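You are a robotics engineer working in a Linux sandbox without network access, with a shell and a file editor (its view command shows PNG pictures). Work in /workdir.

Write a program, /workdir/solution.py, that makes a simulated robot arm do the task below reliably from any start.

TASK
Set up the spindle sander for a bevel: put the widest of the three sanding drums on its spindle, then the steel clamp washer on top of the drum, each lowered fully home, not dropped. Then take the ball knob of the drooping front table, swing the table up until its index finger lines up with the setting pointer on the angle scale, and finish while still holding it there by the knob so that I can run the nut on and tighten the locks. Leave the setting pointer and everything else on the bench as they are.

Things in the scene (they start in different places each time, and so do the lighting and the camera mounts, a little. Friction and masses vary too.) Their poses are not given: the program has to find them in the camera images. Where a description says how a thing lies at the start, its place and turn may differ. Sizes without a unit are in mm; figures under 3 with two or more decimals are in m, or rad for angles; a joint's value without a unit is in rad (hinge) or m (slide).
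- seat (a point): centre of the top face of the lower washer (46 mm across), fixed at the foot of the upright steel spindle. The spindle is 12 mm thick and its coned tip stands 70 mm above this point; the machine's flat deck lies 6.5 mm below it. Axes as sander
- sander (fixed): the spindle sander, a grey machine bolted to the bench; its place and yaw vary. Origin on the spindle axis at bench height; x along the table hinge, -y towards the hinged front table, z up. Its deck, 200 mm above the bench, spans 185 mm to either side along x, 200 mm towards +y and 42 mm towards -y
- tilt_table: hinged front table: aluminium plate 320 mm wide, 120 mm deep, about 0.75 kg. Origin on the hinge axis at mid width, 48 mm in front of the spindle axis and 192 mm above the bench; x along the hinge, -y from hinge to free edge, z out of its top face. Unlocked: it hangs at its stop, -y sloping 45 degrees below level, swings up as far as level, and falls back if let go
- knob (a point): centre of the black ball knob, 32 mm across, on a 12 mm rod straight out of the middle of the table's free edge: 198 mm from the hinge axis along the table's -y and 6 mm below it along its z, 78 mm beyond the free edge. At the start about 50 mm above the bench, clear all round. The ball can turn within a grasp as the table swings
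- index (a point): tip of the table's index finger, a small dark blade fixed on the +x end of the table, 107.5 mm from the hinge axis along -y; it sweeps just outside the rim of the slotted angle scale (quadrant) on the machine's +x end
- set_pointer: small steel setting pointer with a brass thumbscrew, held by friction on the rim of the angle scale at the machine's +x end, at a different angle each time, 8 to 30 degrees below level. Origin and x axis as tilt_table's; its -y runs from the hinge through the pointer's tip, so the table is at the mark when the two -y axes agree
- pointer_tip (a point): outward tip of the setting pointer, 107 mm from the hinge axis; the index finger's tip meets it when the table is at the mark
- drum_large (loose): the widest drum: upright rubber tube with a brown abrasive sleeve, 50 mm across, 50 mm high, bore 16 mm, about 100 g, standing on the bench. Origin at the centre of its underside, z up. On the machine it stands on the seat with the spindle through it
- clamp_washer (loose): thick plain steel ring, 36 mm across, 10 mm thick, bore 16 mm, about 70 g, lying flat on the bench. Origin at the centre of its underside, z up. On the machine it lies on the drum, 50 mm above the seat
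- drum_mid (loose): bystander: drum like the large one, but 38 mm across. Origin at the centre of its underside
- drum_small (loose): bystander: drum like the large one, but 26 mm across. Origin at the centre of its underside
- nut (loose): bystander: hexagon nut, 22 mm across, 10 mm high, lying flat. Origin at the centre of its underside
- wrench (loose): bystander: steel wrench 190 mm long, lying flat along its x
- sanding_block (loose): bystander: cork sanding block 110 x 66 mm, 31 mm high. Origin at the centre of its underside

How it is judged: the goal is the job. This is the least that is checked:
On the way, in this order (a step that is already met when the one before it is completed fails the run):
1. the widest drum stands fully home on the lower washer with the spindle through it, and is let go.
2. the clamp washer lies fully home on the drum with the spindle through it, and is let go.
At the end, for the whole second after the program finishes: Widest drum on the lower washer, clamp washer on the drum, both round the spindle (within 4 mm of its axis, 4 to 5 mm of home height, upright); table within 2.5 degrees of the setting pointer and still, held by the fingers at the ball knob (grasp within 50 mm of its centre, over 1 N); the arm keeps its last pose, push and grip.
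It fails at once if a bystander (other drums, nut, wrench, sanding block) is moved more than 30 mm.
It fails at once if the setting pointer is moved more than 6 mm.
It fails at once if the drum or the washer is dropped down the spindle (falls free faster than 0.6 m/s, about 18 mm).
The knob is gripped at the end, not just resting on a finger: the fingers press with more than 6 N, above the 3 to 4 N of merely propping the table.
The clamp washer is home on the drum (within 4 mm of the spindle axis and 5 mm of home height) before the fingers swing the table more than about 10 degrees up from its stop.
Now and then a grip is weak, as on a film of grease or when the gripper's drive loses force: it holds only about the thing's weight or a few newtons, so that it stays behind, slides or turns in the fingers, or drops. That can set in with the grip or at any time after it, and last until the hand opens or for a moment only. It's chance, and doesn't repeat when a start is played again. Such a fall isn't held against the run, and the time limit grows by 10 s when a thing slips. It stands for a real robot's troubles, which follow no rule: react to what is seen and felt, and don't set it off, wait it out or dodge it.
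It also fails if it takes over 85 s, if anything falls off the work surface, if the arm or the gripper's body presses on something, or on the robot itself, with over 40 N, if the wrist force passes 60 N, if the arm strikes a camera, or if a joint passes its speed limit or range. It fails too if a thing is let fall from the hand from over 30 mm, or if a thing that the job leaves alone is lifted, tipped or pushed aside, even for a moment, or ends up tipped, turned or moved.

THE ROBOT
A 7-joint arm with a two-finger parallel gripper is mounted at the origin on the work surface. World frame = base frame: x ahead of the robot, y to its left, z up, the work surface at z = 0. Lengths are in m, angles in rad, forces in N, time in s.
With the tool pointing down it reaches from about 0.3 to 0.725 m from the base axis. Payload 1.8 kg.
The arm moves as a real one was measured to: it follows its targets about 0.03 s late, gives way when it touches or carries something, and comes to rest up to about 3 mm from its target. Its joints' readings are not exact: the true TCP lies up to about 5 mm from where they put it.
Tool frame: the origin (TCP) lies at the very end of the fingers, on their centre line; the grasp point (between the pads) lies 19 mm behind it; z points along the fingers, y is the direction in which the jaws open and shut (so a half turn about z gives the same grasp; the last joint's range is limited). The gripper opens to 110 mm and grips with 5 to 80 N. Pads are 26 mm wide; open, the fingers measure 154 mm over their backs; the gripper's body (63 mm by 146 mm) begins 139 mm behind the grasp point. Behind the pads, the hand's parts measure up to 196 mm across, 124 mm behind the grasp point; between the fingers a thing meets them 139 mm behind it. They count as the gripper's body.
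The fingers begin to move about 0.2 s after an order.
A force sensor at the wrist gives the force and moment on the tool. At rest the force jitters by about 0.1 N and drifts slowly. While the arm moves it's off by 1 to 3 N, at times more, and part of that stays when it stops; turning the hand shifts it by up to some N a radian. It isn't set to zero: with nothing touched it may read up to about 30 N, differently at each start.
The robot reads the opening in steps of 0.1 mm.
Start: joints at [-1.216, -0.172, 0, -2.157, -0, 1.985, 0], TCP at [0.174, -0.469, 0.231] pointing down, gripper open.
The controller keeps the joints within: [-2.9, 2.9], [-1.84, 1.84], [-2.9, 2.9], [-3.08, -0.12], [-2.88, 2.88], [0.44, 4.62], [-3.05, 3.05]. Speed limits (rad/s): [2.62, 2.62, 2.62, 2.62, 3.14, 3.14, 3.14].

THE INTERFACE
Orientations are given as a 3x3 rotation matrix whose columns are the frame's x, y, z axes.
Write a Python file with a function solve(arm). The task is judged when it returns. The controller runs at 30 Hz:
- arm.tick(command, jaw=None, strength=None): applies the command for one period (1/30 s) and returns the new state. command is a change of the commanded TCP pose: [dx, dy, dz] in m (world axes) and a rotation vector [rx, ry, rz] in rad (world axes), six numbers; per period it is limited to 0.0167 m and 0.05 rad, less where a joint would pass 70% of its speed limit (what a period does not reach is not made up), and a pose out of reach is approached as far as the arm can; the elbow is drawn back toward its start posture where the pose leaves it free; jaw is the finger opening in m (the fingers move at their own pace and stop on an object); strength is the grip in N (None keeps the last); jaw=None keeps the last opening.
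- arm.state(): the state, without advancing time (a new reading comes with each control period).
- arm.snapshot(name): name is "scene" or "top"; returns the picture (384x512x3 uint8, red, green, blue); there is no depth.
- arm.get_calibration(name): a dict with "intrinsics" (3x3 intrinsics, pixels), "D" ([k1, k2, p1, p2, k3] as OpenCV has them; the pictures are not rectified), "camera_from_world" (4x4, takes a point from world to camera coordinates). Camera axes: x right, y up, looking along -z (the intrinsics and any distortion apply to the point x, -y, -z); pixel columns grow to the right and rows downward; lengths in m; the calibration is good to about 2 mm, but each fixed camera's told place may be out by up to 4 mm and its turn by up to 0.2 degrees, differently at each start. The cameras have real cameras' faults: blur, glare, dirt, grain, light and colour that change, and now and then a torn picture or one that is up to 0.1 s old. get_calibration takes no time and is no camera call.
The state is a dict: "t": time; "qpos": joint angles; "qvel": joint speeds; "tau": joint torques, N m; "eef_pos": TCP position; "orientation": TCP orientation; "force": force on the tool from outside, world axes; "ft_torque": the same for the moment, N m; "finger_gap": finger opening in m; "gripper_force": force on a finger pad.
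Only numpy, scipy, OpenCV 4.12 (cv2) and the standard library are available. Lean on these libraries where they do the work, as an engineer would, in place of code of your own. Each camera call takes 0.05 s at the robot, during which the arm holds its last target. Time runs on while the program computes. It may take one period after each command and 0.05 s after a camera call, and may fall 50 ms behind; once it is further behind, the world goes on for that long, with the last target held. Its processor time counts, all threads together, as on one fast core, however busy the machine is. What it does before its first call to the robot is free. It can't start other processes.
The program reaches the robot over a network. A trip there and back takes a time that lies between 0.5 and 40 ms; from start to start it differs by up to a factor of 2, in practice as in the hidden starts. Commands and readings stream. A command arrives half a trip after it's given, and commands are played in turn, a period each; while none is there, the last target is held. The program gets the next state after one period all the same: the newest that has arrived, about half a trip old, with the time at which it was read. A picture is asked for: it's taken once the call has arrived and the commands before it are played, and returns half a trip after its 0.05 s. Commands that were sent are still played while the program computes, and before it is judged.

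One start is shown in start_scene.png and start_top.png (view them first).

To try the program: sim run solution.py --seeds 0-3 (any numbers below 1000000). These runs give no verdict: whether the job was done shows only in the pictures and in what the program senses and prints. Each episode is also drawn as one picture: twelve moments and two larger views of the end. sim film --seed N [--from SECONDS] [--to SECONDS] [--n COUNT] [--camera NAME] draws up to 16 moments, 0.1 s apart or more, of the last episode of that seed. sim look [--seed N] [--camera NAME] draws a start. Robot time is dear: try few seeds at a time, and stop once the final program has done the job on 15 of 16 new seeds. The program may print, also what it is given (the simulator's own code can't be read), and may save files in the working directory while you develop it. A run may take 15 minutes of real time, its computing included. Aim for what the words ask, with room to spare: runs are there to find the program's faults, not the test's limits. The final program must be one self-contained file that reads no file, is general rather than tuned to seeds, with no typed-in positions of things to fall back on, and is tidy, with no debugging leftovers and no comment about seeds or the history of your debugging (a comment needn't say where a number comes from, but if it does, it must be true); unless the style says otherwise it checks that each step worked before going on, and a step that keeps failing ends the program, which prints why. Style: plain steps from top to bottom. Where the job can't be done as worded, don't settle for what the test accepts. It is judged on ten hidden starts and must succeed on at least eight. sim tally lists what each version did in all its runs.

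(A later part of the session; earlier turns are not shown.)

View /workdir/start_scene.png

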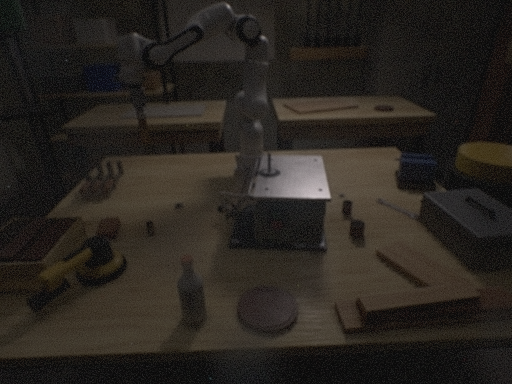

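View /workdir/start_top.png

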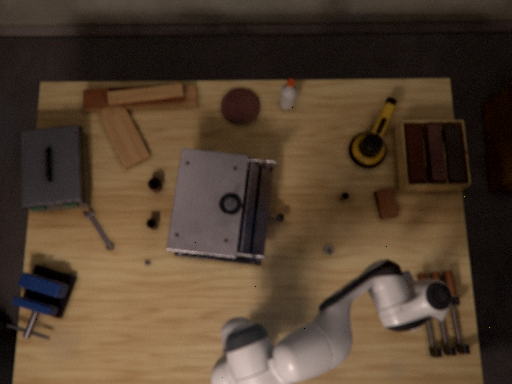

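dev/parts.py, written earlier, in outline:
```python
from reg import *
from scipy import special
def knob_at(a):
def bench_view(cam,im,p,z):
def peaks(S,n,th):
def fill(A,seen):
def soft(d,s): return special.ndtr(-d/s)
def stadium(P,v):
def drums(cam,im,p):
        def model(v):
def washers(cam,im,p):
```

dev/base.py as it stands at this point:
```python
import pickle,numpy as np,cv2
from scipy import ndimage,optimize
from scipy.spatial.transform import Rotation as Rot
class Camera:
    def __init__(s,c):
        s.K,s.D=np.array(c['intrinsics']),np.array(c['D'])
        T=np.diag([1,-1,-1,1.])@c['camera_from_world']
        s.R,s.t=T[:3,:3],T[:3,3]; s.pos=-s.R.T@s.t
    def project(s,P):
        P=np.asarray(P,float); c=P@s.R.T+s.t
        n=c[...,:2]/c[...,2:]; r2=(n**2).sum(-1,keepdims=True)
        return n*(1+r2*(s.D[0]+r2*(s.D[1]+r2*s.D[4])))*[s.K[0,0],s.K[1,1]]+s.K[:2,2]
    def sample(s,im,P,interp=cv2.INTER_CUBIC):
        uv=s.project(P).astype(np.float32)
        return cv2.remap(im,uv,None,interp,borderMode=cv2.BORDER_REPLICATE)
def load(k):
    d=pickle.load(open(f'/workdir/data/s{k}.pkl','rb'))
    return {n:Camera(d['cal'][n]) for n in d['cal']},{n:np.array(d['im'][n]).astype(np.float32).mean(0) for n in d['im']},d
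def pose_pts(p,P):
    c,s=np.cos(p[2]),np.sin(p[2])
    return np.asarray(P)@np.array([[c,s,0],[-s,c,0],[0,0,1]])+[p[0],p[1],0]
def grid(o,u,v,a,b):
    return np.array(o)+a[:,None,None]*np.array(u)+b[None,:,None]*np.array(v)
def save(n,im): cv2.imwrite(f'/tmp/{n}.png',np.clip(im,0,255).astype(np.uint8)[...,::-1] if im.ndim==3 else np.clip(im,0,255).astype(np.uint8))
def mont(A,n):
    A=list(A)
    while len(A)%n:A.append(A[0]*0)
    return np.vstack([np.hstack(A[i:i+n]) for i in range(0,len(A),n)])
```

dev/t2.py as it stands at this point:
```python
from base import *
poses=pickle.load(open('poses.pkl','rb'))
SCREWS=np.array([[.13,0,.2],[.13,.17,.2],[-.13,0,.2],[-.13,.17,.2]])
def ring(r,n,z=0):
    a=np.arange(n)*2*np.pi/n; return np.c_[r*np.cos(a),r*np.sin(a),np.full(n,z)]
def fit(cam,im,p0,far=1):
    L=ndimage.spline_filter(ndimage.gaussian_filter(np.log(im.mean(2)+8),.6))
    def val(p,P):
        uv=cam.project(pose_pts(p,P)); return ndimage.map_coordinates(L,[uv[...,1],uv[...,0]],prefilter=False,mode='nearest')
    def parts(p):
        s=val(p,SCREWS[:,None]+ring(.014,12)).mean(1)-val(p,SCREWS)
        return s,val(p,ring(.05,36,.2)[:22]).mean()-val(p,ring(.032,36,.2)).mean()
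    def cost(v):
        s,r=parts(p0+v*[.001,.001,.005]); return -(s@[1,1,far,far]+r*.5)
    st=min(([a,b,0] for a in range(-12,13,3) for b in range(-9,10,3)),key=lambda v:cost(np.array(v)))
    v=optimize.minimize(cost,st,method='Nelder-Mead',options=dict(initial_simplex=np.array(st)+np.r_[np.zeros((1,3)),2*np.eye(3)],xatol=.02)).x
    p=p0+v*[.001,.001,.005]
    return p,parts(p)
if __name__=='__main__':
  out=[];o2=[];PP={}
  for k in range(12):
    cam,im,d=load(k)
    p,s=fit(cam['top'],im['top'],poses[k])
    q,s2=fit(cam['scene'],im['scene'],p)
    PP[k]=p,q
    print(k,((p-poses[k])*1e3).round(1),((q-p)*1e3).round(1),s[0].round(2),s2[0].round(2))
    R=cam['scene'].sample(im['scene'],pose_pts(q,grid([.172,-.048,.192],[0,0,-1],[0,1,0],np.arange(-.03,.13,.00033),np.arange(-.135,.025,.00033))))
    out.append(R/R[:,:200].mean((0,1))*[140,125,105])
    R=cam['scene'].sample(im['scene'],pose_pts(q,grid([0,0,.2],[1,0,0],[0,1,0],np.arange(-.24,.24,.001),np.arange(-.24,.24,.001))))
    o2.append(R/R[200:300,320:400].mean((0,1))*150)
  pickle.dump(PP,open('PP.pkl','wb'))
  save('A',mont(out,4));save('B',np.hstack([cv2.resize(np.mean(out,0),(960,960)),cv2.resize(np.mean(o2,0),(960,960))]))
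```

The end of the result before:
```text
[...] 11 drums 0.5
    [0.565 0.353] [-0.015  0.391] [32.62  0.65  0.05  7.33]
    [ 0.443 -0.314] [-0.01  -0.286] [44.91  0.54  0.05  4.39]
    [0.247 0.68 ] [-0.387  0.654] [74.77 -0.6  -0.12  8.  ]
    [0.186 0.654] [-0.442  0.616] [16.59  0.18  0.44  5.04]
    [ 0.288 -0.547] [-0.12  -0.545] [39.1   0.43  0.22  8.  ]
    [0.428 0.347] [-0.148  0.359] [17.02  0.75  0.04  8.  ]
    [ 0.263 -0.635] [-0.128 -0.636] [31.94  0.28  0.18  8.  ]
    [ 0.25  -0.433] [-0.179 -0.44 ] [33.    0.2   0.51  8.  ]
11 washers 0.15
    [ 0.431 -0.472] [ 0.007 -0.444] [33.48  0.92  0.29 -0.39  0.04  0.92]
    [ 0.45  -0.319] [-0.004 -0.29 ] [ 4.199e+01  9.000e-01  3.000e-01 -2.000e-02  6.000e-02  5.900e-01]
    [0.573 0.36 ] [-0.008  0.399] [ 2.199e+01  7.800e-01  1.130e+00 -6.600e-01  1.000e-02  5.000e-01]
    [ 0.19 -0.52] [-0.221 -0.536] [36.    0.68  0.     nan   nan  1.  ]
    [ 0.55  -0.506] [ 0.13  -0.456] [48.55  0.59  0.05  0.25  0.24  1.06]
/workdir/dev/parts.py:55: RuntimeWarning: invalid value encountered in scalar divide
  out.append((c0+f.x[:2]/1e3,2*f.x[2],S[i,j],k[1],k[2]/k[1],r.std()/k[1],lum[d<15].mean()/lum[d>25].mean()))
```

```bash
cd /workdir/dev; cat > parts2.py <<'E'
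from parts import *
def drums2(cam,im,p):
    V,G,seen=bench_view(cam,im,p,.045)
    L=fill(V.mean(2),seen)
    r=np.hypot(*np.mgrid[-20:21,-20:21])*STEP*1e3
    S=np.max([cv2.matchTemplate(np.pad(np.log(L+20),20,'edge'),soft(R-r,5).astype(np.float32),cv2.TM_CCOEFF_NORMED) for R in (11,17,23)],0)
    reach=np.hypot(G[...,0],G[...,1]); out=[]
    a=np.arange(48)*np.pi/24; U=np.c_[np.cos(a),np.sin(a)]; rr=np.arange(0,46,.5)
    for i,j in peaks(S*seen*(reach<.75)*(reach>.28),10,.6):
        c=np.zeros(2)
        for it in range(2):
            ij=(np.array([i,j])+(c+U[:,None]*rr[:,None])/2).transpose(2,0,1)
            ray=ndimage.map_coordinates(L,ij,order=1); vis=ndimage.map_coordinates(seen.astype(np.float32),ij,order=1)>.9
            core=np.percentile(ray[:,:24][vis[:,:24]],15); bg=np.median(ray[:,-16:])
            e=(ray>core+.4*(bg-core))&(rr>5); k=e.argmax(1); ok=e.any(1)&vis[np.arange(48),k]
            if ok.sum()<12:break
            E=c+U[ok]*rr[k[ok],None]
            f=optimize.least_squares(lambda v:np.linalg.norm(E-v[:2],axis=1)-v[2],[*c,np.percentile(rr[k[ok]],35)],loss='cauchy',f_scale=.7)
            c=f.x[:2]
        else:
            if core/bg<.7: out.append((G[i,j]+c/1e3,2*f.x[2],S[i,j],1-core/bg,np.mean(abs(f.fun)<1.5),ok.mean(),np.std(ray[:,-1])/(bg-core)))
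    return out
if __name__=='__main__':
  import sys
  np.set_printoptions(suppress=True)
  PP=pickle.load(open('PP.pkl','rb'));T=[]
  for k in range(int(sys.argv[1]),int(sys.argv[2])):
    cam,im,d=load(k);p,q=PP[k]
    t=time.time();o=drums2(cam['top'],im['top'],p);print(k,round(time.time()-t,2))
    for x in o: print('   ',x[0].round(3),np.round(x[1:],2))
    for x in o[:3]:
        h=np.arange(-.05,.05,.0007)
        R=cam['top'].sample(im['top'],grid([*x[0],.045],[-1,0,0],[0,-1,0],h,h)); R=R/R.mean()*130
        cv2.circle(R,(71,71),int(x[1]/1.4),(0,255,0)); 
        v=cam['scene'].pos[:2]-x[0];v/=np.linalg.norm(v)
        Q=cam['scene'].sample(im['scene'],grid([*(x[0]+q[:2]-p[:2]),.025],[0,0,-1],[-v[1],v[0],0],h,h))
        T+=[R,Q/Q.mean()*130]
  save('A',mont(T,12))
E
OMP_NUM_THREADS=1 python3 parts2.py 0 12
```

View /tmp/A.png

```text
0 0.22
    [ 0.44  -0.441] [47.09  0.97  0.98  0.67  1.    0.11]
    [ 0.523 -0.364] [35.18  0.95  1.    0.77  1.    0.11]
    [0.586 0.357] [27.08  0.88  0.64  0.52  1.    0.08]
    [ 0.29  -0.545] [42.22  0.73  0.8   0.38  0.88  0.45]
1 0.13
    [ 0.404 -0.393] [20.73  0.95  1.    0.92  1.    0.06]
    [0.585 0.433] [38.51  0.93  0.87  0.62  1.    0.08]
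    [0.495 0.357] [49.92  0.93  0.84  0.73  1.    0.15]
    [0.313 0.4  ] [23.44  0.9   0.32  0.62  1.    0.12]
    [ 0.473 -0.338] [15.31  0.8   0.39  0.79  1.    0.21]
    [0.5   0.553] [33.84  0.75  0.31  0.25  1.    0.24]
    [0.367 0.481] [35.55  0.72  0.33  0.76  0.94  0.29]
    [ 0.291 -0.522] [48.47  0.71  0.72  0.48  0.88  0.55]
2 0.14
    [ 0.572 -0.355] [47.9   0.95  1.    0.79  1.    0.21]
    [ 0.477 -0.433] [24.59  0.93  1.    0.85  1.    0.08]
    [0.476 0.33 ] [34.72  0.89  1.    0.62  1.    0.18]
    [0.58  0.272] [14.72  0.84  0.37  1.    1.    0.09]
    [ 0.29  -0.558] [42.79  0.75  0.94  0.38  0.88  0.34]
    [ 0.212 -0.474] [34.77  0.71  0.51  0.61  0.92  0.46]
3 0.14
    [ 0.53  -0.438] [23.91  0.93  1.    0.69  1.    0.09]
    [0.431 0.369] [34.22  0.88  0.86  0.69  1.    0.17]
    [ 0.413 -0.285] [44.46  0.83  1.    1.    0.69  0.43]
    [ 0.281 -0.553] [42.41  0.74  0.79  0.4   0.88  0.41]
4 0.16
    [ 0.432 -0.286] [52.29  0.94  0.79  0.79  1.    0.15]
    [0.369 0.437] [19.54  0.91  0.43  0.9   1.    0.1 ]
    [0.44  0.494] [25.53  0.91  0.9   0.79  1.    0.06]
    [0.595 0.378] [36.52  0.77  0.93  0.96  0.56  0.38]
    [0.374 0.519] [31.79  0.7   0.42  0.78  0.94  0.25]
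    [ 0.295 -0.518] [48.71  0.68  0.64  0.4   0.9   0.54]
5 0.21
    [ 0.46  -0.342] [35.65  0.95  0.89  0.77  1.    0.12]
    [0.534 0.323] [53.03  0.89  0.81  0.4   1.    0.18]
    [0.543 0.404] [28.01  0.87  0.79  0.5   1.    0.07]
    [ 0.515 -0.366] [31.24  0.84  0.38  0.81  1.    0.54]
    [ 0.29  -0.538] [50.4   0.74  0.73  0.48  0.88  0.43]
    [ 0.203 -0.47 ] [32.83  0.66  0.47  0.62  0.94  0.53]
Traceback (most recent call last):
  File "/workdir/dev/parts2.py", line 29, in <module>
    t=time.time();o=drums2(cam['top'],im['top'],p);print(k,round(time.time()-t,2))
                    ~~~~~~^^^^^^^^^^^^^^^^^^^^^^^^
  File "/workdir/dev/parts2.py", line 14, in drums2
    core=np.percentile(ray[:,:24][vis[:,:24]],15); bg=np.median(ray[:,-16:])
IndexError: index -1 is out of bounds for axis 0 with size 0
```

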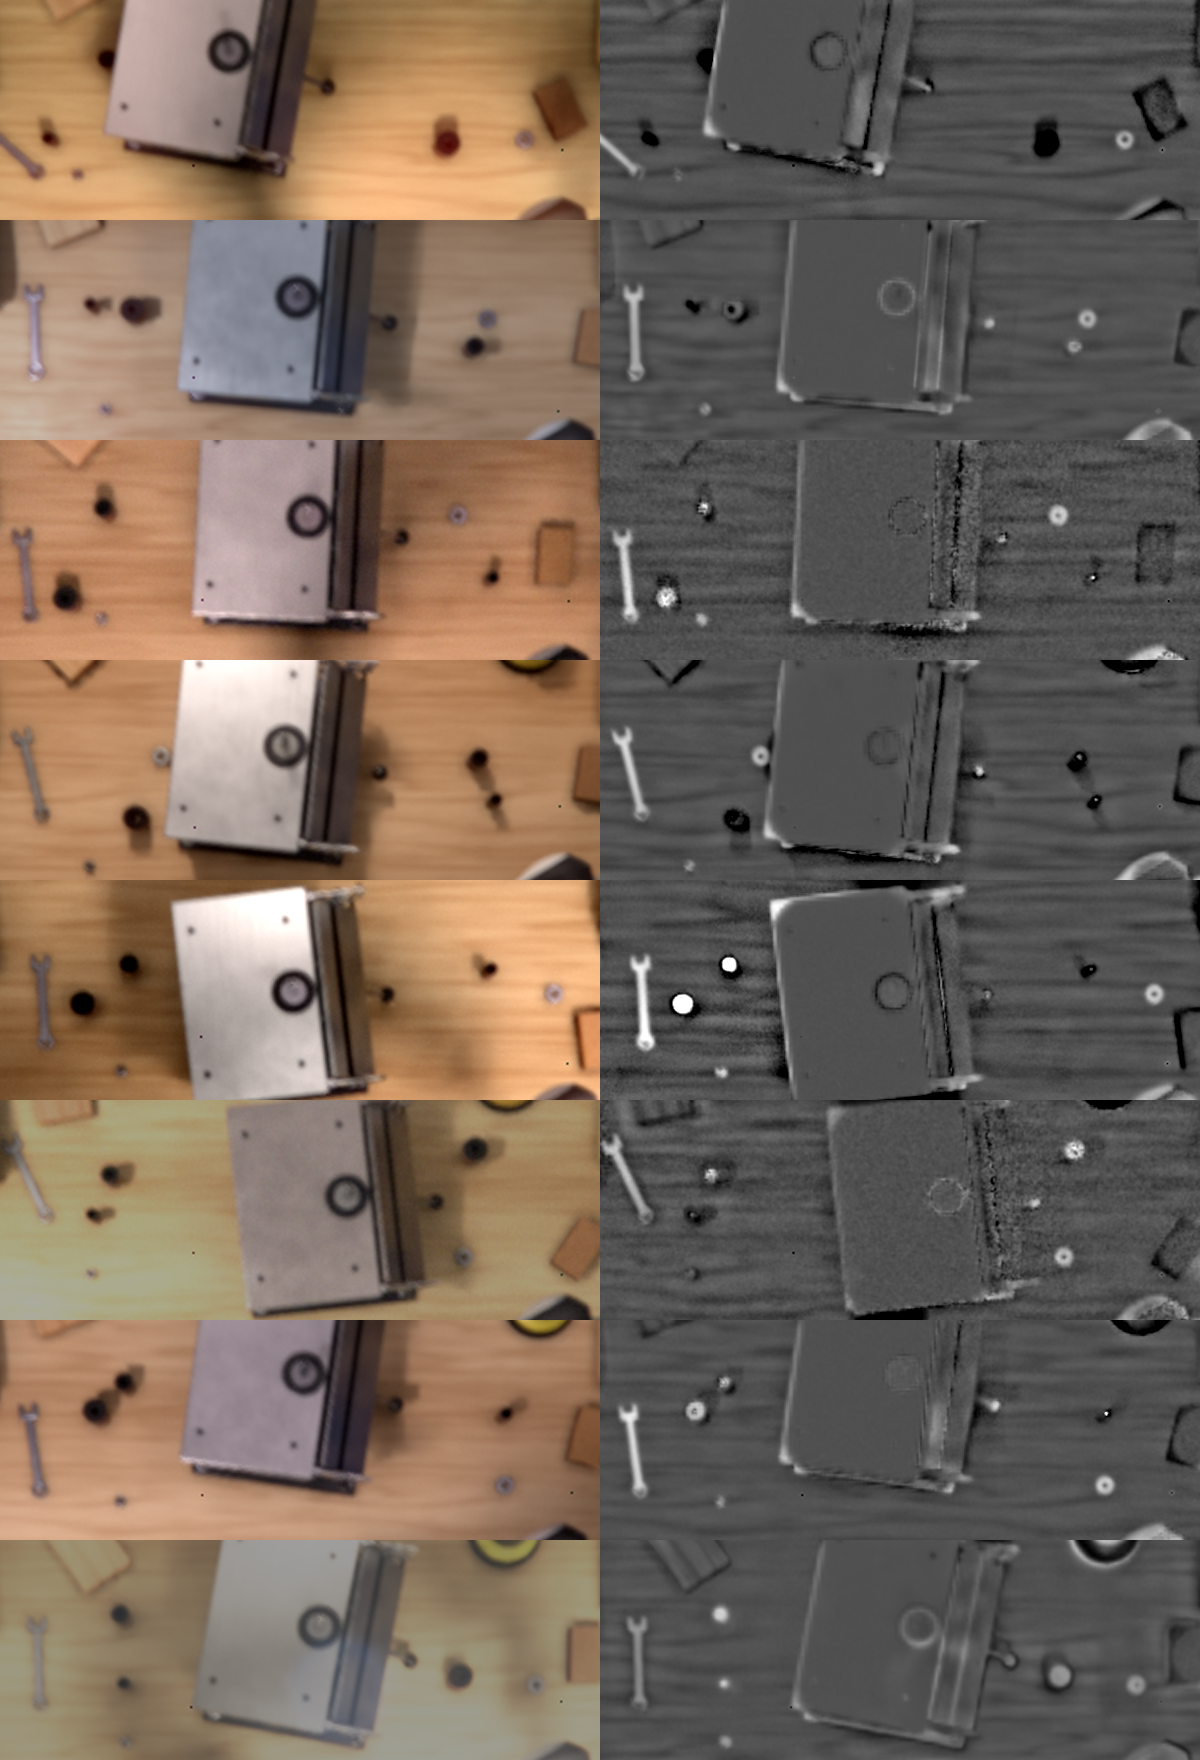

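```bash
cd /workdir/dev; cat > t5.py <<'E'
from base import *
np.set_printoptions(precision=1,suppress=True,linewidth=250)
W=[]
for k in range(12):
    cam,im,d=load(k)
    for n in ('scene','top'):
        F=np.array(d['im'][n]).astype(np.float32).mean(3)[:,120:280,150:370]
        M=np.median(F,0);r=[];sh=[]
        gy,gx=np.gradient(cv2.GaussianBlur(M,(0,0),1))
        for f in F:
            b=lambda a:cv2.GaussianBlur(a,(0,0),1).ravel()
            A=np.c_[b(M),np.ones(M.size),gx.ravel(),gy.ravel()]
            c=np.linalg.lstsq(A,b(f),rcond=None)[0];r.append((A@c-b(f)).std());sh.append(c[2:])
        r=np.array(r);W.append((r.max()/np.median(r),k,n,r.argmax()))
        print(k,n,'mean %.0f noise %.1f'%(M.mean(),np.median(F.std(0))),'res med %.2f'%np.median(r),np.sort(r)[-3:],'shift',np.abs(sh).max(0).round(2).tolist(), 'gain',F.mean((1,2)).min().round(),F.mean((1,2)).max().round(), 'dups',sum((F[i]==F[i+1]).all() for i in range(len(F)-1)))
W.sort(reverse=True)
save('A',mont([load(k)[2]['im'][n][i] for _,k,n,i in W[:6]],3))
E
python3 t5.py
```

View /tmp/A.png

```text
0 scene mean 76 noise 6.3 res med 4.68 [5. 5. 5.] shift [0.04, 0.25] gain 73.0 78.0 dups 0
0 top mean 121 noise 5.0 res med 0.44 [0.5 0.5 0.5] shift [0.0, 0.0] gain 112.0 131.0 dups 0
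1 scene mean 55 noise 4.2 res med 1.36 [1.7 1.7 1.7] shift [0.03, 0.08] gain 54.0 56.0 dups 0
1 top mean 130 noise 5.7 res med 0.42 [0.4 0.5 0.6] shift [0.0, 0.0] gain 121.0 144.0 dups 0
2 scene mean 60 noise 3.9 res med 1.31 [1.4 1.4 1.4] shift [0.02, 0.03] gain 59.0 60.0 dups 0
2 top mean 95 noise 6.4 res med 2.22 [2.5 2.7 2.7] shift [0.02, 0.04] gain 80.0 97.0 dups 0
3 scene mean 70 noise 3.7 res med 1.26 [1.7 1.7 1.7] shift [0.02, 0.04] gain 69.0 70.0 dups 0
3 top mean 121 noise 4.3 res med 0.57 [0.7 0.7 0.7] shift [0.01, 0.0] gain 120.0 130.0 dups 0
4 scene mean 55 noise 4.9 res med 2.07 [2.3 2.3 2.3] shift [0.03, 0.17] gain 54.0 56.0 dups 0
4 top mean 113 noise 5.1 res med 4.09 [4.4 4.8 4.8] shift [0.01, 0.05] gain 107.0 116.0 dups 0
5 scene mean 51 noise 4.3 res med 1.32 [1.4 1.4 1.4] shift [0.02, 0.04] gain 51.0 52.0 dups 0
5 top mean 148 noise 9.0 res med 0.41 [0.5 0.5 1. ] shift [0.0, 0.0] gain 135.0 171.0 dups 0
6 scene mean 84 noise 3.5 res med 0.84 [0.9 0.9 0.9] shift [0.01, 0.01] gain 83.0 85.0 dups 0
6 top mean 110 noise 7.2 res med 2.85 [3.1 3.5 3.6] shift [0.02, 0.03] gain 106.0 123.0 dups 0
7 scene mean 33 noise 5.8 res med 1.37 [1.4 1.4 1.4] shift [0.04, 0.04] gain 33.0 34.0 dups 0
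7 top mean 127 noise 7.6 res med 0.72 [1.1 1.5 2.4] shift [0.01, 0.03] gain 112.0 142.0 dups 0
8 scene mean 85 noise 3.2 res med 0.78 [0.8 0.8 0.8] shift [0.01, 0.01] gain 84.0 86.0 dups 0
8 top mean 77 noise 6.5 res med 4.22 [5.  6.1 7.2] shift [0.03, 0.05] gain 69.0 85.0 dups 0
9 scene mean 75 noise 3.4 res med 0.89 [0.9 0.9 0.9] shift [0.01, 0.01] gain 74.0 75.0 dups 0
9 top mean 186 noise 7.9 res med 1.57 [1.6 1.9 3.7] shift [0.02, 0.02] gain 166.0 188.0 dups 0
10 scene mean 57 noise 3.9 res med 1.01 [1. 1. 1.] shift [0.02, 0.01] gain 57.0 57.0 dups 0
10 top mean 132 noise 6.4 res med 0.48 [0.5 0.5 0.7] shift [0.0, 0.0] gain 125.0 149.0 dups 0
11 scene mean 44 noise 4.8 res med 1.17 [1.2 1.2 1.2] shift [0.01, 0.01] gain 44.0 44.0 dups 0
11 top mean 202 noise 21.3 res med 20.42 [21.1 21.1 21.3] shift [0.14, 0.3] gain 181.0 211.0 dups 0
```

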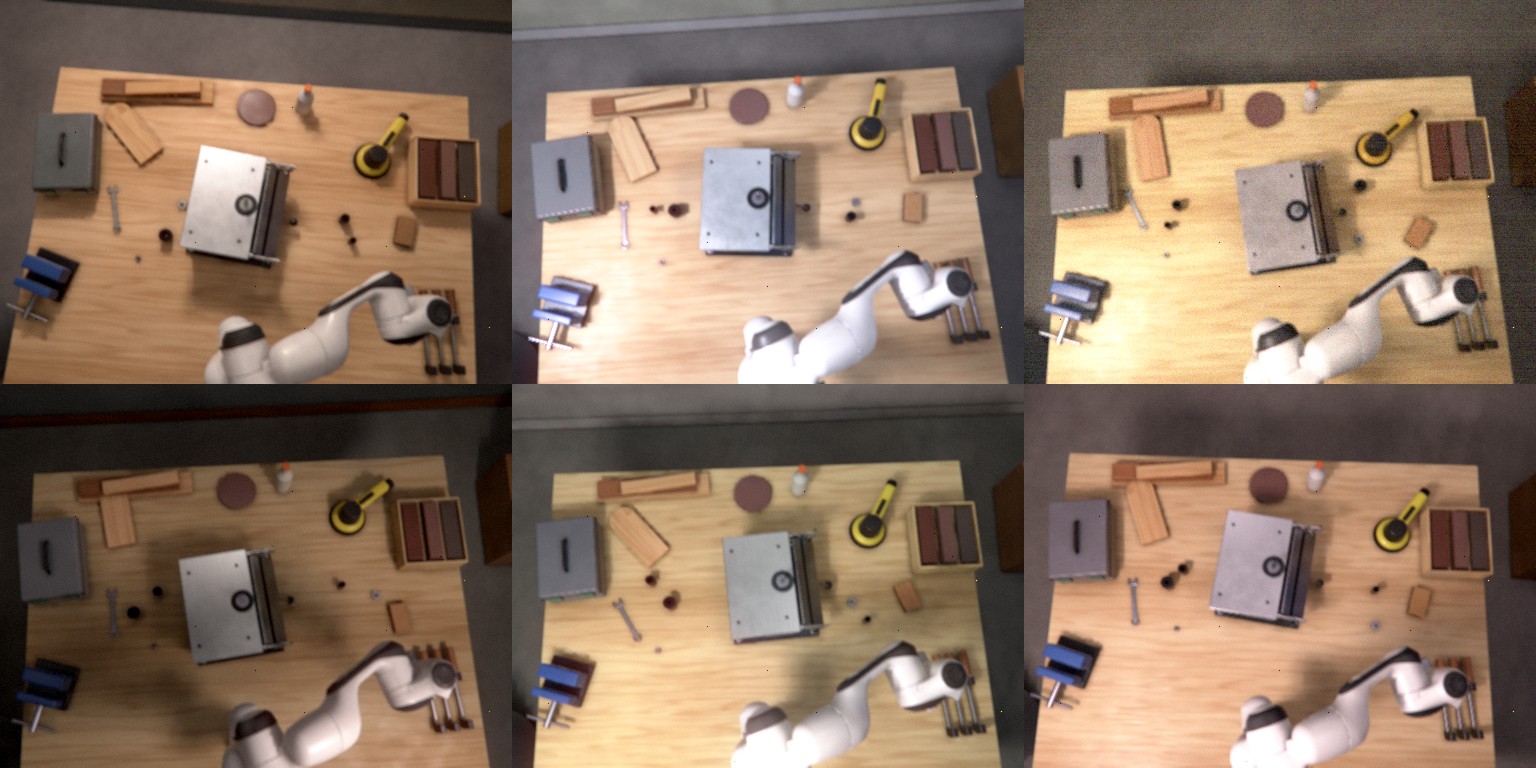

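```bash
cd /workdir; cat > dev/p_head.py <<'E'
"""Set up the spindle sander for a bevel: drum on, clamp washer on, table held at the pointer."""
import cv2
import numpy as np
from scipy import ndimage, optimize, spatial, special
from scipy.spatial.transform import Rotation

cv2.setNumThreads(1)

# The machine, in its own frame (m, rad). Table angles count downward from level.
DECK = 0.200
SEAT = DECK + 0.0065
SPINDLE_TIP = SEAT + 0.070
SPINDLE_RADIUS = 0.006
SCREWS = np.array([[0.13, 0, DECK], [0.13, 0.17, DECK], [-0.13, 0, DECK], [-0.13, 0.17, DECK]])
HINGE = np.array([0, -0.048, 0.192])
STOP = np.radians(45)
KNOB_OUT, KNOB_BELOW, KNOB_WIDTH = 0.198, 0.006, 0.032

# The loose parts.
DRUM_WIDTH, DRUM_HEIGHT = 0.050, 0.050
WASHER_WIDTH, WASHER_HEIGHT = 0.036, 0.010

# The robot.
DT = 1 / 30
UP = np.array([0.0, 0.0, 1.0])
PAD_DEPTH = 0.019
TRAVEL_HEIGHT = SPINDLE_TIP + 0.035


class Failed(Exception):
    """A step cannot be done, so the program ends."""


class Retry(Exception):
    """A try went wrong in a way that another try may mend."""


# ---------------------------------------------------------------- geometry

def place(pose, points):
    """Take points from the frame at pose = (x, y, yaw) into the world."""
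    c, s = np.cos(pose[2]), np.sin(pose[2])
    return np.asarray(points) @ np.array([[c, s, 0], [-s, c, 0], [0, 0, 1]]) + [pose[0], pose[1], 0]


def heading(yaw):
    return np.array([np.cos(yaw), np.sin(yaw), 0.0])


def circle(radius, count, z=0.0):
    a = np.arange(count) * 2 * np.pi / count
    return np.c_[radius * np.cos(a), radius * np.sin(a), np.full(count, z)]


def lattice(xs, ys, zs):
    return np.stack(np.meshgrid(xs, ys, zs, indexing="ij"), axis=-1)


def on_table(angle, x, out, below=0.0):
    """Machine-frame position of a point of the table, `out` from the hinge, at a table angle."""
    c, s = np.cos(angle), np.sin(angle)
    return HINGE + np.stack(np.broadcast_arrays(x, -out * c + below * s, -out * s - below * c), axis=-1)


def knob_at(angle):
    return on_table(angle, 0.0, KNOB_OUT, KNOB_BELOW)


def machine_pieces():
    """Point clouds of the machine's convex pieces, with the table at its stop."""
    span = lambda a, b: np.linspace(a, b, int((b - a) / 0.005) + 2)
    deck = lattice(span(-0.185, 0.185), span(-0.048, 0.2), [DECK - 0.01, DECK])
    base = lattice(span(-0.17, 0.17), span(-0.125, 0.19), [0.0, 0.012])
    table = on_table(STOP, span(-0.16, 0.16)[:, None], span(0, 0.125), -0.004)
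    scales = [on_table(np.linspace(-0.1, 0.9, 20)[:, None], x, span(0, 0.108)) for x in (-0.178, 0.185)]
    rod = on_table(STOP, np.array([[-0.006], [0.006]]), span(0.12, KNOB_OUT), KNOB_BELOW)
    ball = knob_at(STOP) + circle(KNOB_WIDTH / 2 + 0.002, 16)
    return [piece.reshape(-1, 3) for piece in (deck, base, table, *scales, rod, ball)]


MACHINE = machine_pieces()


E
cat > dev/p_vision.py <<'E'
# ---------------------------------------------------------------- vision

CELL = 0.002
MAP_X, MAP_Y = np.arange(0.05, 0.85, CELL), np.arange(-0.72, 0.72, CELL)


class Camera:
    def __init__(self, arm, name):
        self.arm, self.name = arm, name
        calibration = arm.get_calibration(name)
        self.K, self.D = np.array(calibration["intrinsics"]), np.array(calibration["D"])
        self.T = (np.diag([1, -1, -1, 1]) @ calibration["camera_from_world"])[:3]

    def picture(self, frames):
        """The mean of several frames, which takes out grain and flicker."""
        total = sum(self.arm.snapshot(self.name).astype(np.float32) for _ in range(frames))
        return total / frames

    def project(self, points):
        p = np.asarray(points) @ self.T[:, :3].T + self.T[:, 3]
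        n = p[..., :2] / p[..., 2:]
        r2 = (n ** 2).sum(-1, keepdims=True)
        n = n * (1 + r2 * (self.D[0] + r2 * (self.D[1] + r2 * self.D[4])))
        return n * np.diag(self.K)[:2] + self.K[:2, 2]

    def sample(self, image, points):
        """The picture's values at a 2-D array of world points."""
        pixels = self.project(points).astype(np.float32)
        return cv2.remap(image, pixels, None, cv2.INTER_CUBIC, borderMode=cv2.BORDER_REPLICATE).clip(0)


def blur(image, sigma):
    return cv2.GaussianBlur(image, (0, 0), sigma)


def disc(distance, radius, softness):
    return special.ndtr((radius - distance) / softness)


def radii(half, cell):
    return np.hypot(*np.mgrid[-half:half + 1, -half:half + 1]) * cell


def match(image, template):
    padded = np.pad(image, len(template) // 2, "edge").astype(np.float32)
    return cv2.matchTemplate(padded, template.astype(np.float32), cv2.TM_CCOEFF_NORMED)


def peaks(score, least):
    found = np.argwhere((score == ndimage.maximum_filter(score, 15)) & (score > least))
    return found[np.argsort(-score[tuple(found.T)])][:10]


def find_sander(camera, image):
    """Search the deck's plane for the dark ring round the spindle and the four deck screws."""
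    cell, margin = 0.003, 75
    xs, ys = np.arange(0.1, 1.0, cell), np.arange(-0.5, 0.6, cell)
    view = np.log(camera.sample(image.mean(2), lattice(xs, ys, [DECK])[:, :, 0]) + 8)
    r = radii(17, cell)
    ring = match(view, disc(r, 0.024, cell) - disc(r, 0.040, cell))
    screw = match(view, -np.exp(-(radii(6, cell) / 0.0055) ** 2 / 2)).clip(0)
    shifted = lambda a, i, j: a[margin + i:len(xs) - margin + i, margin + j:len(ys) - margin + j]
    found = []
    for yaw in np.radians(np.arange(-45, 45.1, 0.75)):
        offsets = np.round(place([0, 0, yaw], SCREWS)[:, :2] / cell).astype(int)
        _, score, _, (j, i) = cv2.minMaxLoc(shifted(ring, 0, 0) + sum(shifted(screw, *o) for o in offsets))
        found.append((score, xs[i + margin], ys[j + margin], yaw))
    score, *pose = max(found)
    if score < 2.8:
        raise Failed("the sander is not to be seen")
    return fit_sander(camera, image, np.array(pose), weights=[1, 1, 1, 1, 0.5])


def fit_sander(camera, image, guess, weights, search_mm=0, yaw_stiffness=0.0):
    """Refine the sander's pose, as this camera sees it, on the four screws and the ring."""
    light = ndimage.spline_filter(blur(np.log(image.mean(2) + 8), 0.6))
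    unit = np.array([0.001, 0.001, 0.005])
    round_screws = SCREWS[:, None] + circle(0.016, 12)
    ring, round_ring = circle(0.032, 36, DECK), circle(0.05, 36, DECK)[:22]

    def cost(step):
        def at(points):
            u, v = np.moveaxis(camera.project(place(guess + step * unit, points)), -1, 0)
            return ndimage.map_coordinates(light, [v, u], prefilter=False, mode="nearest")
        darkness = np.r_[at(round_screws).mean(1) - at(SCREWS), at(round_ring).mean() - at(ring).mean()]
        return yaw_stiffness * step[2] ** 2 - darkness @ weights

    shifts = np.arange(-search_mm, search_mm + 1, 3.0)
    start = min(lattice(shifts, shifts, [0.0]).reshape(-1, 3), key=cost)
    simplex = start + np.r_[np.zeros((1, 3)), 2 * np.eye(3)]
    best = optimize.minimize(cost, start, method="Nelder-Mead", options={"initial_simplex": simplex, "xatol": 0.02})
    return guess + best.x * unit


class Bench:
    """A picture from the top camera, redrawn as a map of the level plane at height z."""

    def __init__(self, camera, image, z, hidden_by):
        grid = lattice(MAP_X, MAP_Y, [z])[:, :, 0]
        hidden = np.zeros(image.shape[:2], np.float32)
        for points in hidden_by:
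            outline = cv2.convexHull(np.round(camera.project(points) * 16).astype(np.int32))
            cv2.fillConvexPoly(hidden, outline, 1, cv2.LINE_8, 4)
        self.xy = grid[..., :2]
        self.seen = camera.sample(hidden, grid) < 0.1
        self.usable = self.seen & (abs(np.linalg.norm(self.xy, axis=2) - 0.51) < 0.24)
        colour = camera.sample(image, grid)
        self.light = self.filled(colour.mean(2))
        self.blueness = self.filled(np.log((colour[..., 2] + 10) / (colour[..., 0] + 10)))

    def filled(self, values):
        """The values, with the hidden cells filled in from their surroundings."""
        weight = self.seen.astype(np.float32)
        return np.where(self.seen, values, blur(values * weight, 10) / (blur(weight, 10) + 1e-6))

    def drums(self):
        """Round, dark things as (width, centre), the widest first."""
        r = radii(20, CELL)
        score = np.max([match(np.log(self.light + 20), -disc(r, size, 0.005)) for size in (0.011, 0.017, 0.023)], 0)
        found = [self.dark_disc(cell) for cell in peaks(score * self.usable, 0.68)]
        return sorted((f for f in found if f), key=lambda f: -f[0])

    def dark_disc(self, cell):
        """Fit a circle (in mm) to the edge of the dark patch at a cell; None if it is no dark disc."""
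        spokes, steps = circle(1, 48)[:, :2], np.arange(0, 46, 0.5)
        centre = np.zeros(2)
        for _ in range(2):
            at = np.moveaxis(cell + (centre + spokes[:, None] * steps[:, None]) / 1000 / CELL, -1, 0)
            rays = ndimage.map_coordinates(self.light, at, order=1, mode="nearest")
            seen = ndimage.map_coordinates(self.seen, at, order=0)
            core, around = np.percentile(rays[:, :24], 15), np.median(rays[:, -16:])
            outside = (rays > core + 0.4 * (around - core)) & (steps > 5)
            edge = outside.argmax(1)
            good = outside.any(1) & seen[np.arange(len(spokes)), edge]
            if good.sum() < 16 or core > 0.65 * around:
                return None
            rim = centre + spokes[good] * steps[edge[good], None]
            fit = optimize.least_squares(lambda v: np.linalg.norm(rim - v[:2], axis=1) - v[2],
                                         [*centre, np.percentile(steps[edge[good]], 35)], loss="cauchy", f_scale=0.7)
            centre = fit.x[:2]
        if np.median(abs(fit.fun)) > 2.2 or fit.x[2] > 30:
            return None
        return 2 * fit.x[2] / 1000, self.xy[tuple(cell)] + centre / 1000

    def washer(self):
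        """Centre of the washer, a ring that is less yellow than the wood; None if there is none."""
        r = radii(16, CELL)
        ring = lambda d: disc(d, WASHER_WIDTH / 2, 0.0035) - disc(d, 0.007, 0.0035)
        score = match(self.blueness, ring(r))
        for cell in peaks(score * self.usable, 0.72):
            near = self.seen & (np.linalg.norm(self.xy - self.xy[tuple(cell)], axis=2) < 0.034)
            xy, blueness, light = self.xy[near], self.blueness[near], self.light[near]

            def misfit(centre):
                terms = np.c_[ring(np.linalg.norm(xy - centre, axis=1)), np.ones(len(xy)), xy]
                return terms @ np.linalg.lstsq(terms, blueness, rcond=None)[0] - blueness

            centre = optimize.least_squares(misfit, self.xy[tuple(cell)], x_scale=0.001).x
            d = np.linalg.norm(xy - centre, axis=1)
            if light[d < 0.018].mean() > 0.62 * np.median(light[d > 0.024]):
                return centre
        return None

    def clutter(self):
        """Cells that do not look like bare wood."""
        usual = lambda a: cv2.resize(ndimage.median_filter(a[::6, ::6], 11), a.shape[::-1])
        odd = (abs(blur(self.blueness, 1.5) - usual(self.blueness)) > 0.14) | (self.light < 0.45 * usual(self.light))
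        return self.xy[odd & self.seen]


E
cat > dev/p_robot.py <<'E'
# ---------------------------------------------------------------- motion

def pointing_down(yaw):
    return Rotation.from_euler("z", yaw) * Rotation.from_euler("x", np.pi)


class Hand:
    """Moves the hand, which always points down. Places are as the arm's own readings give them."""

    def __init__(self, arm):
        self.arm = arm
        self.state = arm.state()
        self.command = self.pos.copy()
        self.sag = np.zeros(3)
        self.yaw = np.arctan2(self.state["orientation"][1, 0], self.state["orientation"][0, 0])
        self.zero = np.array(self.state["force"])
        self.held_width = None

    pos = property(lambda self: np.array(self.state["eef_pos"]))
    gap = property(lambda self: self.state["finger_gap"])
    force = property(lambda self: self.state["force"] - self.zero)

    def tick(self, shift=(0, 0, 0), turn=(0, 0, 0), jaw=None, strength=None):
        self.state = self.arm.tick([*shift, *turn], jaw=jaw, strength=strength)
        self.command = self.command + shift
        if self.held_width and self.gap < self.held_width - 0.008:
            self.held_width = None
            raise Retry("it slipped out of the fingers")

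    def wait(self, seconds):
        """Stand still, and return the mean force of the last few periods."""
        forces = []
        for _ in range(round(seconds / DT)):
            self.tick()
            forces.append(self.force)
        return np.mean(forces[-4:], axis=0)

    def tare(self):
        self.zero = self.zero + self.wait(0.17)

    def move(self, goal, yaw=None, speed=0.45):
        """Move smoothly along a straight line."""
        shift = goal - self.sag - self.command
        turn = 0.0 if yaw is None else yaw - self.yaw
        length = np.linalg.norm(shift)
        seconds = max(np.pi / 2 * length / speed, np.pi / 2 * abs(turn) / 1.4, np.sqrt(length / 0.3), 0.15)
        progress = (1 - np.cos(np.linspace(0, np.pi, int(seconds / DT) + 2))) / 2
        for part in np.diff(progress):
            self.tick(shift * part, UP * turn * part)
        self.yaw += turn

    def reach(self, goal, yaw=None, speed=0.45, tolerance=0.0006):
        """Move through free space, then trim away what the arm falls short by."""
        self.move(goal, yaw, speed)
        for _ in range(3):
            self.wait(0.23)
            self.sag = self.pos - self.command
            tilt = (pointing_down(self.yaw) * Rotation.from_matrix(self.state["orientation"]).inv()).as_rotvec()
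            if np.linalg.norm(tilt) > 0.01:
                for _ in range(8):
                    self.tick(turn=tilt / 8)
            elif np.linalg.norm(goal - self.pos) < tolerance:
                return
            self.move(goal)
        if np.linalg.norm(goal - self.pos) > 0.006:
            raise Failed(f"the arm cannot reach {np.round(goal, 3)}")

    def travel(self, goal, yaw):
        """Rise clear of the machine, then cross to a place at that height or above it."""
        if self.pos[2] < TRAVEL_HEIGHT - 0.005:
            self.move(np.r_[(self.command + self.sag)[:2], TRAVEL_HEIGHT])
        self.move(np.r_[goal[:2], TRAVEL_HEIGHT], yaw)

    def touch(self, direction, distance, speed=0.02, threshold=3.0):
        """Creep along until something pushes back; return where, or None after `distance`."""
        self.tare()
        end = self.command @ direction + distance
        while self.command @ direction < end:
            self.tick(direction * speed * DT)
            if -self.force @ direction > threshold and -self.wait(0.17) @ direction > 0.7 * threshold:
                return self.pos
        return None

    def open(self, gap):
        self.held_width = None
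        self.tick(jaw=gap)

    def wait_for_fingers(self):
        self.wait(0.27)
        for _ in range(40):
            before = self.gap
            self.wait(0.07)
            if abs(self.gap - before) < 0.0004:
                break

    def grip(self, width, strength):
        """Close gently on a thing of known width, then tighten."""
        for jaw in np.arange(self.gap, width - 0.004, -0.06 * DT):
            self.tick(jaw=jaw, strength=10)
        self.tick(jaw=0.0, strength=strength)
        self.wait_for_fingers()
        if abs(self.gap - width) > 0.004:
            raise Retry(f"the fingers closed to {self.gap * 1000:.0f} mm, not {width * 1000:.0f} mm")
        self.held_width = width


E
cat > dev/p_job.py <<'E'
# ---------------------------------------------------------------- the job

def nearest_yaw(yaw, now, goal):
    """Of the yaws that give the same grasp, the nearest to `now` that the last joint can reach at `goal`."""
    same = yaw + np.pi * np.arange(-3, 4)
    same = same[abs(same - np.arctan2(goal[1], goal[0])) < 2.4]
    return same[np.argmin(abs(same - now))]


def clearance(points, tcp, yaw, gap):
    if len(points) == 0:
        return 1.0
    p = points - tcp
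    along, across = abs(p @ heading(yaw)), abs(p @ heading(yaw + np.pi / 2))
    box = lambda a, b: np.maximum(along - a, across - b)
    fingers = box(0.014, gap / 2 + 0.022 + 0.15 * p[:, 2].clip(0))
    body = box(0.032, max(0.073, gap / 2 + 0.043))
    return np.where(p[:, 2] > 0.11, body, np.where(p[:, 2] > -0.008, fingers, 1.0)).min()


def choose_yaw(hand, tcp, gap, machine, clutter):
    near = lambda points: points[np.linalg.norm((points - tcp)[:, :2], axis=1) < 0.14]
    machine, clutter = near(machine), near(clutter)
    def merit(yaw):
        return (10 * min(clearance(machine, tcp, yaw, gap), 0.018) + min(clearance(clutter, tcp, yaw, gap), 0.025)
                - 0.002 * abs(yaw - hand.yaw))
    yaw = max((nearest_yaw(y, hand.yaw, tcp) for y in np.radians(np.arange(0, 180, 4))), key=merit)
    print('yaw', round(yaw,2), clearance(machine, tcp, yaw, gap), clearance(clutter, tcp, yaw, gap))
    return yaw


def feel_spindle(hand, seen):
    spot = np.r_[seen[:2], SPINDLE_TIP - 0.03]
    hand.open(0.056)
    hand.travel(spot, hand.yaw)
    for yaw, gap in ((hand.yaw, 0.056), (hand.yaw + np.pi / 2, 0.056)):
        hand.open(gap)
        hand.reach(spot, yaw, tolerance=0.003)
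        side = heading(yaw + np.pi / 2)
        first = hand.touch(side, 0.045, speed=0.03)
        print(hand.state['t'], first, hand.force, hand.gap, hand.command+hand.sag-first)
        c1 = first - side * (hand.gap / 2 - SPINDLE_RADIUS)
        hand.open(0.022)
        hand.move(spot + side * ((c1 - spot) @ side))
        hand.wait_for_fingers()
        second = hand.touch(-side, 0.012)
        print(hand.state['t'], second, hand.force, hand.gap, hand.command+hand.sag-second)
        c2 = second + side * (hand.gap / 2 - SPINDLE_RADIUS)
        print('diff', (c1 - c2) @ side)
        spot = spot + side * (((c1 + c2) / 2 - spot) @ side)
        hand.open(0.056)
        hand.move(spot)
    return spot[:2]


def lower_on_spindle(hand, home):
    hand.tare()
    while hand.pos[2] > home - 0.012:
        f = hand.force
        side = f[:2] * max(0, 1 - 1.0 / (np.linalg.norm(f[:2]) + 1e-9))
        speed = 0.05 if home + 0.012 < hand.pos[2] and f[2] < 1.5 and hand.pos[2] < hand.tip - 0.012 else 0.02
        hand.tick(np.r_[np.clip(side * 0.0001, -0.0005, 0.0005), -speed * DT])
        if hand.force[2] > 6:
            f = hand.wait(0.2)
            if f[2] > 5:
                break
    print('lowered', hand.state['t'], hand.pos, home, hand.force)


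def solve(arm):
    hand = Hand(arm)
    top, scene = Camera(arm, "top"), Camera(arm, "scene")
    top_picture, scene_picture = top.picture(8), scene.picture(24)
    seen = find_sander(top, top_picture)
    hidden = [place(seen, piece) for piece in MACHINE]
    hidden.append(place([0, 0, np.arctan2(hand.pos[1], hand.pos[0])], lattice([-0.1, 0.6], [-0.12, 0.12], [0.2, 0.7]).reshape(-1, 3)))
    drums = Bench(top, top_picture, 0.045, hidden).drums()
    low = Bench(top, top_picture, 0.008, hidden)
    washer = low.washer()
    clutter = low.clutter()
    print(seen, drums, washer, arm.state()['t'])
    spindle = feel_spindle(hand, seen)
    offset = spindle - seen[:2]
    print('offset', offset, hand.state['t'])
    sander = np.r_[spindle, seen[2]]
    machine = place(sander, np.vstack(MACHINE))
    for centre, width, base in ((drums[0][1], DRUM_WIDTH, SEAT), (washer, WASHER_WIDTH, SEAT + DRUM_HEIGHT)):
        clutter = clutter[np.linalg.norm(clutter - centre, axis=1) > width / 2 + (0.018 if base == SEAT else 0.006)]
        above = 0.015 if base == SEAT else 0.002
        tcp = np.r_[centre + offset, above]
        gap = width + 0.018
        yaw = choose_yaw(hand, tcp, gap, machine, np.c_[clutter + offset, np.full(len(clutter), 0.03)])
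        hand.travel(tcp, yaw)
        hand.open(gap)
        if base == SEAT:
            hand.reach(tcp + UP * 0.05, tolerance=0.002)
            hand.reach(tcp, speed=0.1)
        else:
            hand.reach(tcp + UP * 0.02)
            bench = hand.touch(-UP, 0.035)
            print('bench', bench, hand.force)
            hand.move(np.r_[tcp[:2], bench[2] + above])
        hand.grip(width, 30)
        print('grip', hand.state['t'], hand.gap, hand.state['gripper_force'], hand.force, hand.pos - tcp)
        hand.travel(spindle, nearest_yaw(hand.yaw, hand.yaw, spindle))
        hand.tip = SPINDLE_TIP + above
        hand.reach(np.r_[spindle, SPINDLE_TIP + above + 0.008])
        lower_on_spindle(hand, base + above)
        hand.move(hand.pos + UP * 0.0)
        hand.open(gap)
        hand.wait_for_fingers()
    tcp = place(sander, knob_at(STOP)) - UP * PAD_DEPTH
    hand.travel(tcp, nearest_yaw(sander[2] + np.pi / 2, hand.yaw, tcp))
    hand.open(0.05)
    hand.reach(tcp + UP * 0.045, tolerance=0.002)
    hand.reach(tcp, speed=0.1)
    hand.tare()
    hand.grip(KNOB_WIDTH, 30)
    print('knob', hand.state['t'], hand.gap, hand.state['gripper_force'], hand.force, hand.pos - tcp)
    angle = STOP
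    for goal, frames in ((np.radians(33), 24), (np.radians(3), 60), (np.radians(20), 24)):
        n = int(abs(goal - angle) / 0.3 / DT) + 8
        path = angle + (goal - angle) * (1 - np.cos(np.linspace(0, np.pi, n))) / 2
        for step in np.diff(place(sander, knob_at(path)), axis=0):
            hand.tick(step)
        angle = goal
        print('swung', hand.wait(0.3), hand.gap, hand.pos + UP * PAD_DEPTH - place(sander, knob_at(goal)), hand.state['t'])
        scene.picture(frames)
        top.picture(4)
E
cat > dev/rec.py <<'E'


_solve = solve
class _Rec:
    def __init__(s, arm): s.a=arm; s.log=[]; s.pics=[]; s.last=None
    def state(s): return s.a.state()
    def get_calibration(s,n): return s.a.get_calibration(n)
    def tick(s,c,jaw=None,strength=None):
        st=s.a.tick(c,jaw=jaw,strength=strength); s.log.append((np.array(c,float),jaw,strength,st)); s.last=None; return st
    def snapshot(s,n):
        im=s.a.snapshot(n)
        if s.last!=n: s.pics.append([n,s.a.state(),0,np.zeros(im.shape,np.uint16)]); s.last=n
        s.pics[-1][2]+=1; s.pics[-1][3]+=im
        return im
def solve(arm):
    import pickle,traceback
    r=_Rec(arm)
    try: _solve(r)
    except Exception: print(traceback.format_exc())
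    cal={n:arm.get_calibration(n) for n in('scene','top')}
    k='%05d'%(abs(cal['top']['camera_from_world'][1,3])*1e8%1e5)
    print('KEY',k)
    pickle.dump(dict(cal=cal,log=r.log,pics=r.pics),open(f'/workdir/data/k{k}.pkl','wb'))
E
cat > dev/go.sh <<'E'
#!/bin/bash
# usage: go.sh seeds [extra dev file]
cd /workdir; cat dev/p_head.py dev/p_vision.py dev/p_pointer.py dev/p_robot.py dev/p_job.py > solution.py
cat solution.py $2 dev/rec.py > trial.py
sim run trial.py --seeds $1 $FILM | tee last.log; cat last.log >> all.log
python3 - <<'P'
import re,os
for blk in re.split(r'(?m)^(?=seed \d+:)',open('last.log').read()):
    m=re.match(r'seed (\d+):',blk);k=re.search(r'KEY (\d+)',blk)
    if m and k: os.rename(f'data/k{k[1]}.pkl',f'data/r{m[1]}.pkl')
P
E
chmod +x dev/go.sh; touch dev/p_pointer.py; cat dev/p_head.py dev/p_vision.py > dev/vis.py; cd dev; cat > t6.py <<'E'
from vis import *
import pickle,time
class A:
    def __init__(s,d):s.d=d
    def get_calibration(s,n):return s.d['cal'][n]
np.set_printoptions(precision=3,suppress=True)
for k in range(12):
    d=pickle.load(open(f'../data/s{k}.pkl','rb'));top=Camera(A(d),'top');im=np.mean(d['im']['top'][:8],0).astype(np.float32)
    t=time.time();seen=find_sander(top,im)
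    hidden = [place(seen, piece) for piece in MACHINE]
    hidden.append(place([0, 0, -1.216], lattice([-0.1, 0.6], [-0.12, 0.12], [0.2, 0.7]).reshape(-1, 3)))
    dr=Bench(top,im,.045,hidden).drums();low=Bench(top,im,.008,hidden)
    print(k,[(round(w*1e3),c) for w,c in dr],low.washer(),len(low.clutter()),round(time.time()-t,2))
E
python3 t6.py; FILM=--film ./go.sh 6
```

```text
0 [(47, array([ 0.44 , -0.441])), (35, array([ 0.523, -0.364])), (26, array([0.587, 0.356]))] [0.355 0.384] 11320 0.74
1 [(50, array([0.495, 0.357])), (38, array([0.585, 0.433])), (21, array([ 0.404, -0.393])), (15, array([ 0.473, -0.338]))] [ 0.479 -0.346] 10693 0.44
2 [(48, array([ 0.572, -0.355])), (34, array([0.476, 0.33 ])), (31, array([0.145, 0.684])), (25, array([ 0.477, -0.433]))] [0.588 0.276] 19569 0.4
3 [(44, array([ 0.413, -0.285])), (34, array([0.431, 0.369])), (24, array([ 0.53 , -0.438]))] [0.483 0.473] 17751 0.32
4 [(53, array([ 0.432, -0.286])), (36, array([0.595, 0.378])), (32, array([0.374, 0.519])), (25, array([0.44 , 0.494])), (20, array([0.369, 0.437]))] [ 0.442 -0.449] 13533 0.25
5 [(35, array([ 0.46 , -0.342])), (31, array([ 0.515, -0.366])), (28, array([0.543, 0.404]))] [ 0.524 -0.374] 10058 0.27
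6 [(49, array([0.402, 0.459])), (37, array([0.578, 0.385])), (23, array([ 0.442, -0.377]))] [ 0.571 -0.316] 12694 0.26
7 [(51, array([0.396, 0.322])), (37, array([ 0.513, -0.349])), (32, array([0.406, 0.508])), (24, array([ 0.434, -0.382])), (18, array([0.302, 0.413]))] [0.529 0.279] 15119 0.35
8 [(50, array([0.466, 0.427])), (38, array([0.545, 0.336])), (25, array([ 0.532, -0.365]))] [ 0.493 -0.508] 15270 0.32
9 [(45, array([ 0.611, -0.343])), (34, array([0.563, 0.371])), (24, array([0.483, 0.402]))] [ 0.408 -0.327] 12091 0.32
10 [(48, array([0.533, 0.4  ])), (35, array([0.587, 0.344])), (22, array([ 0.526, -0.403])), (17, array([ 0.387, -0.402])), (15, array([0.356, 0.355]))] [ 0.391 -0.409] 12225 0.32
11 [(50, array([ 0.444, -0.312])), (35, array([0.564, 0.353])), (23, array([0.428, 0.346]))] [ 0.432 -0.472] 8077 0.32
seed 6: ran (35.27 s, 0.8 s of it while the program computed)
  peaks (forces smoothed over 0.04 s; joint_speed as a share of its limit): {'wrist_N': 5.71, 'joint_speed': 0.44}
  printed:
    [ 0.52767156 -0.01434954 -0.05113365] [(np.float64(0.04883403451490347), array([0.40265667, 0.45904861])), (np.float64(0.035999833196164066), array([0.57768043, 0.38488467])), (np.float64(0.023266983804444093), array([ 0.44178077, -0.37644231]))] [ 0.57057775 -0.31629517] 2.5
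    7.1 [ 0.55082447 -0.00650811  0.24597752] [-4.31274792 -1.1926166   0.52985397] 0.056115 [0.00410382 0.00152341 0.00207692]
    8.5667 [ 0.52351382 -0.01634353  0.24535731] [ 3.47746661  1.14385669 -1.37592443] 0.02204 [-0.00236484 -0.00042264  0.00114269]
    diff 0.0019489714263869321
    11.9333 [0.52157075 0.00397526 0.24491956] [ 1.93524678 -3.18245486 -0.66843025] 0.05597 [-0.00104999  0.00347033 -0.00012406]
    13.4333 [ 0.5314293  -0.02336356  0.24655309] [-1.25148123  3.28396355  0.56662642] 0.02204 [ 1.96390231e-03 -2.39068295e-03 -5.30885118e-05]
    diff 0.0020559321527724244
    offset [ 0.00260456 -0.00299154] 13.6667
    yaw 0.35 1.0 0.012405859571759097
    grip 19.7 0.047850000000000004 29.999630761230947 [-0.08638144  0.86585202  0.11783235] [-0.0001141   0.00067629 -0.00011209]
    lowered 27.0 [ 0.52948909 -0.01726867  0.22115292] 0.22150000000000003 [-1.72335425  0.22284363  6.47586875]
    yaw 0.35 0.05530480017786716 0.09751912817118707
    bench [ 5.72672255e-01 -3.18925732e-01  2.16419246e-04] [-0.83789612  0.60372033  3.40682541]
    Traceback (most recent call last):
      File "/workdir/trial.py", line 506, in solve
        try: _solve(r)
             ~~~~~~^^^
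      File "/workdir/trial.py", line 462, in solve
        hand.grip(width, 30)
        ~~~~~~~~~^^^^^^^^^^^
      File "/workdir/trial.py", line 356, in grip
        raise Retry(f"the fingers closed to {self.gap * 1000:.0f} mm, not {width * 1000:.0f} mm")
    program.Retry: the fingers closed to 32 mm, not 36 mm
    
    KEY 11961
seed 6 drawn, picture: /workdir/pics/film_16_6.png
1 run
```

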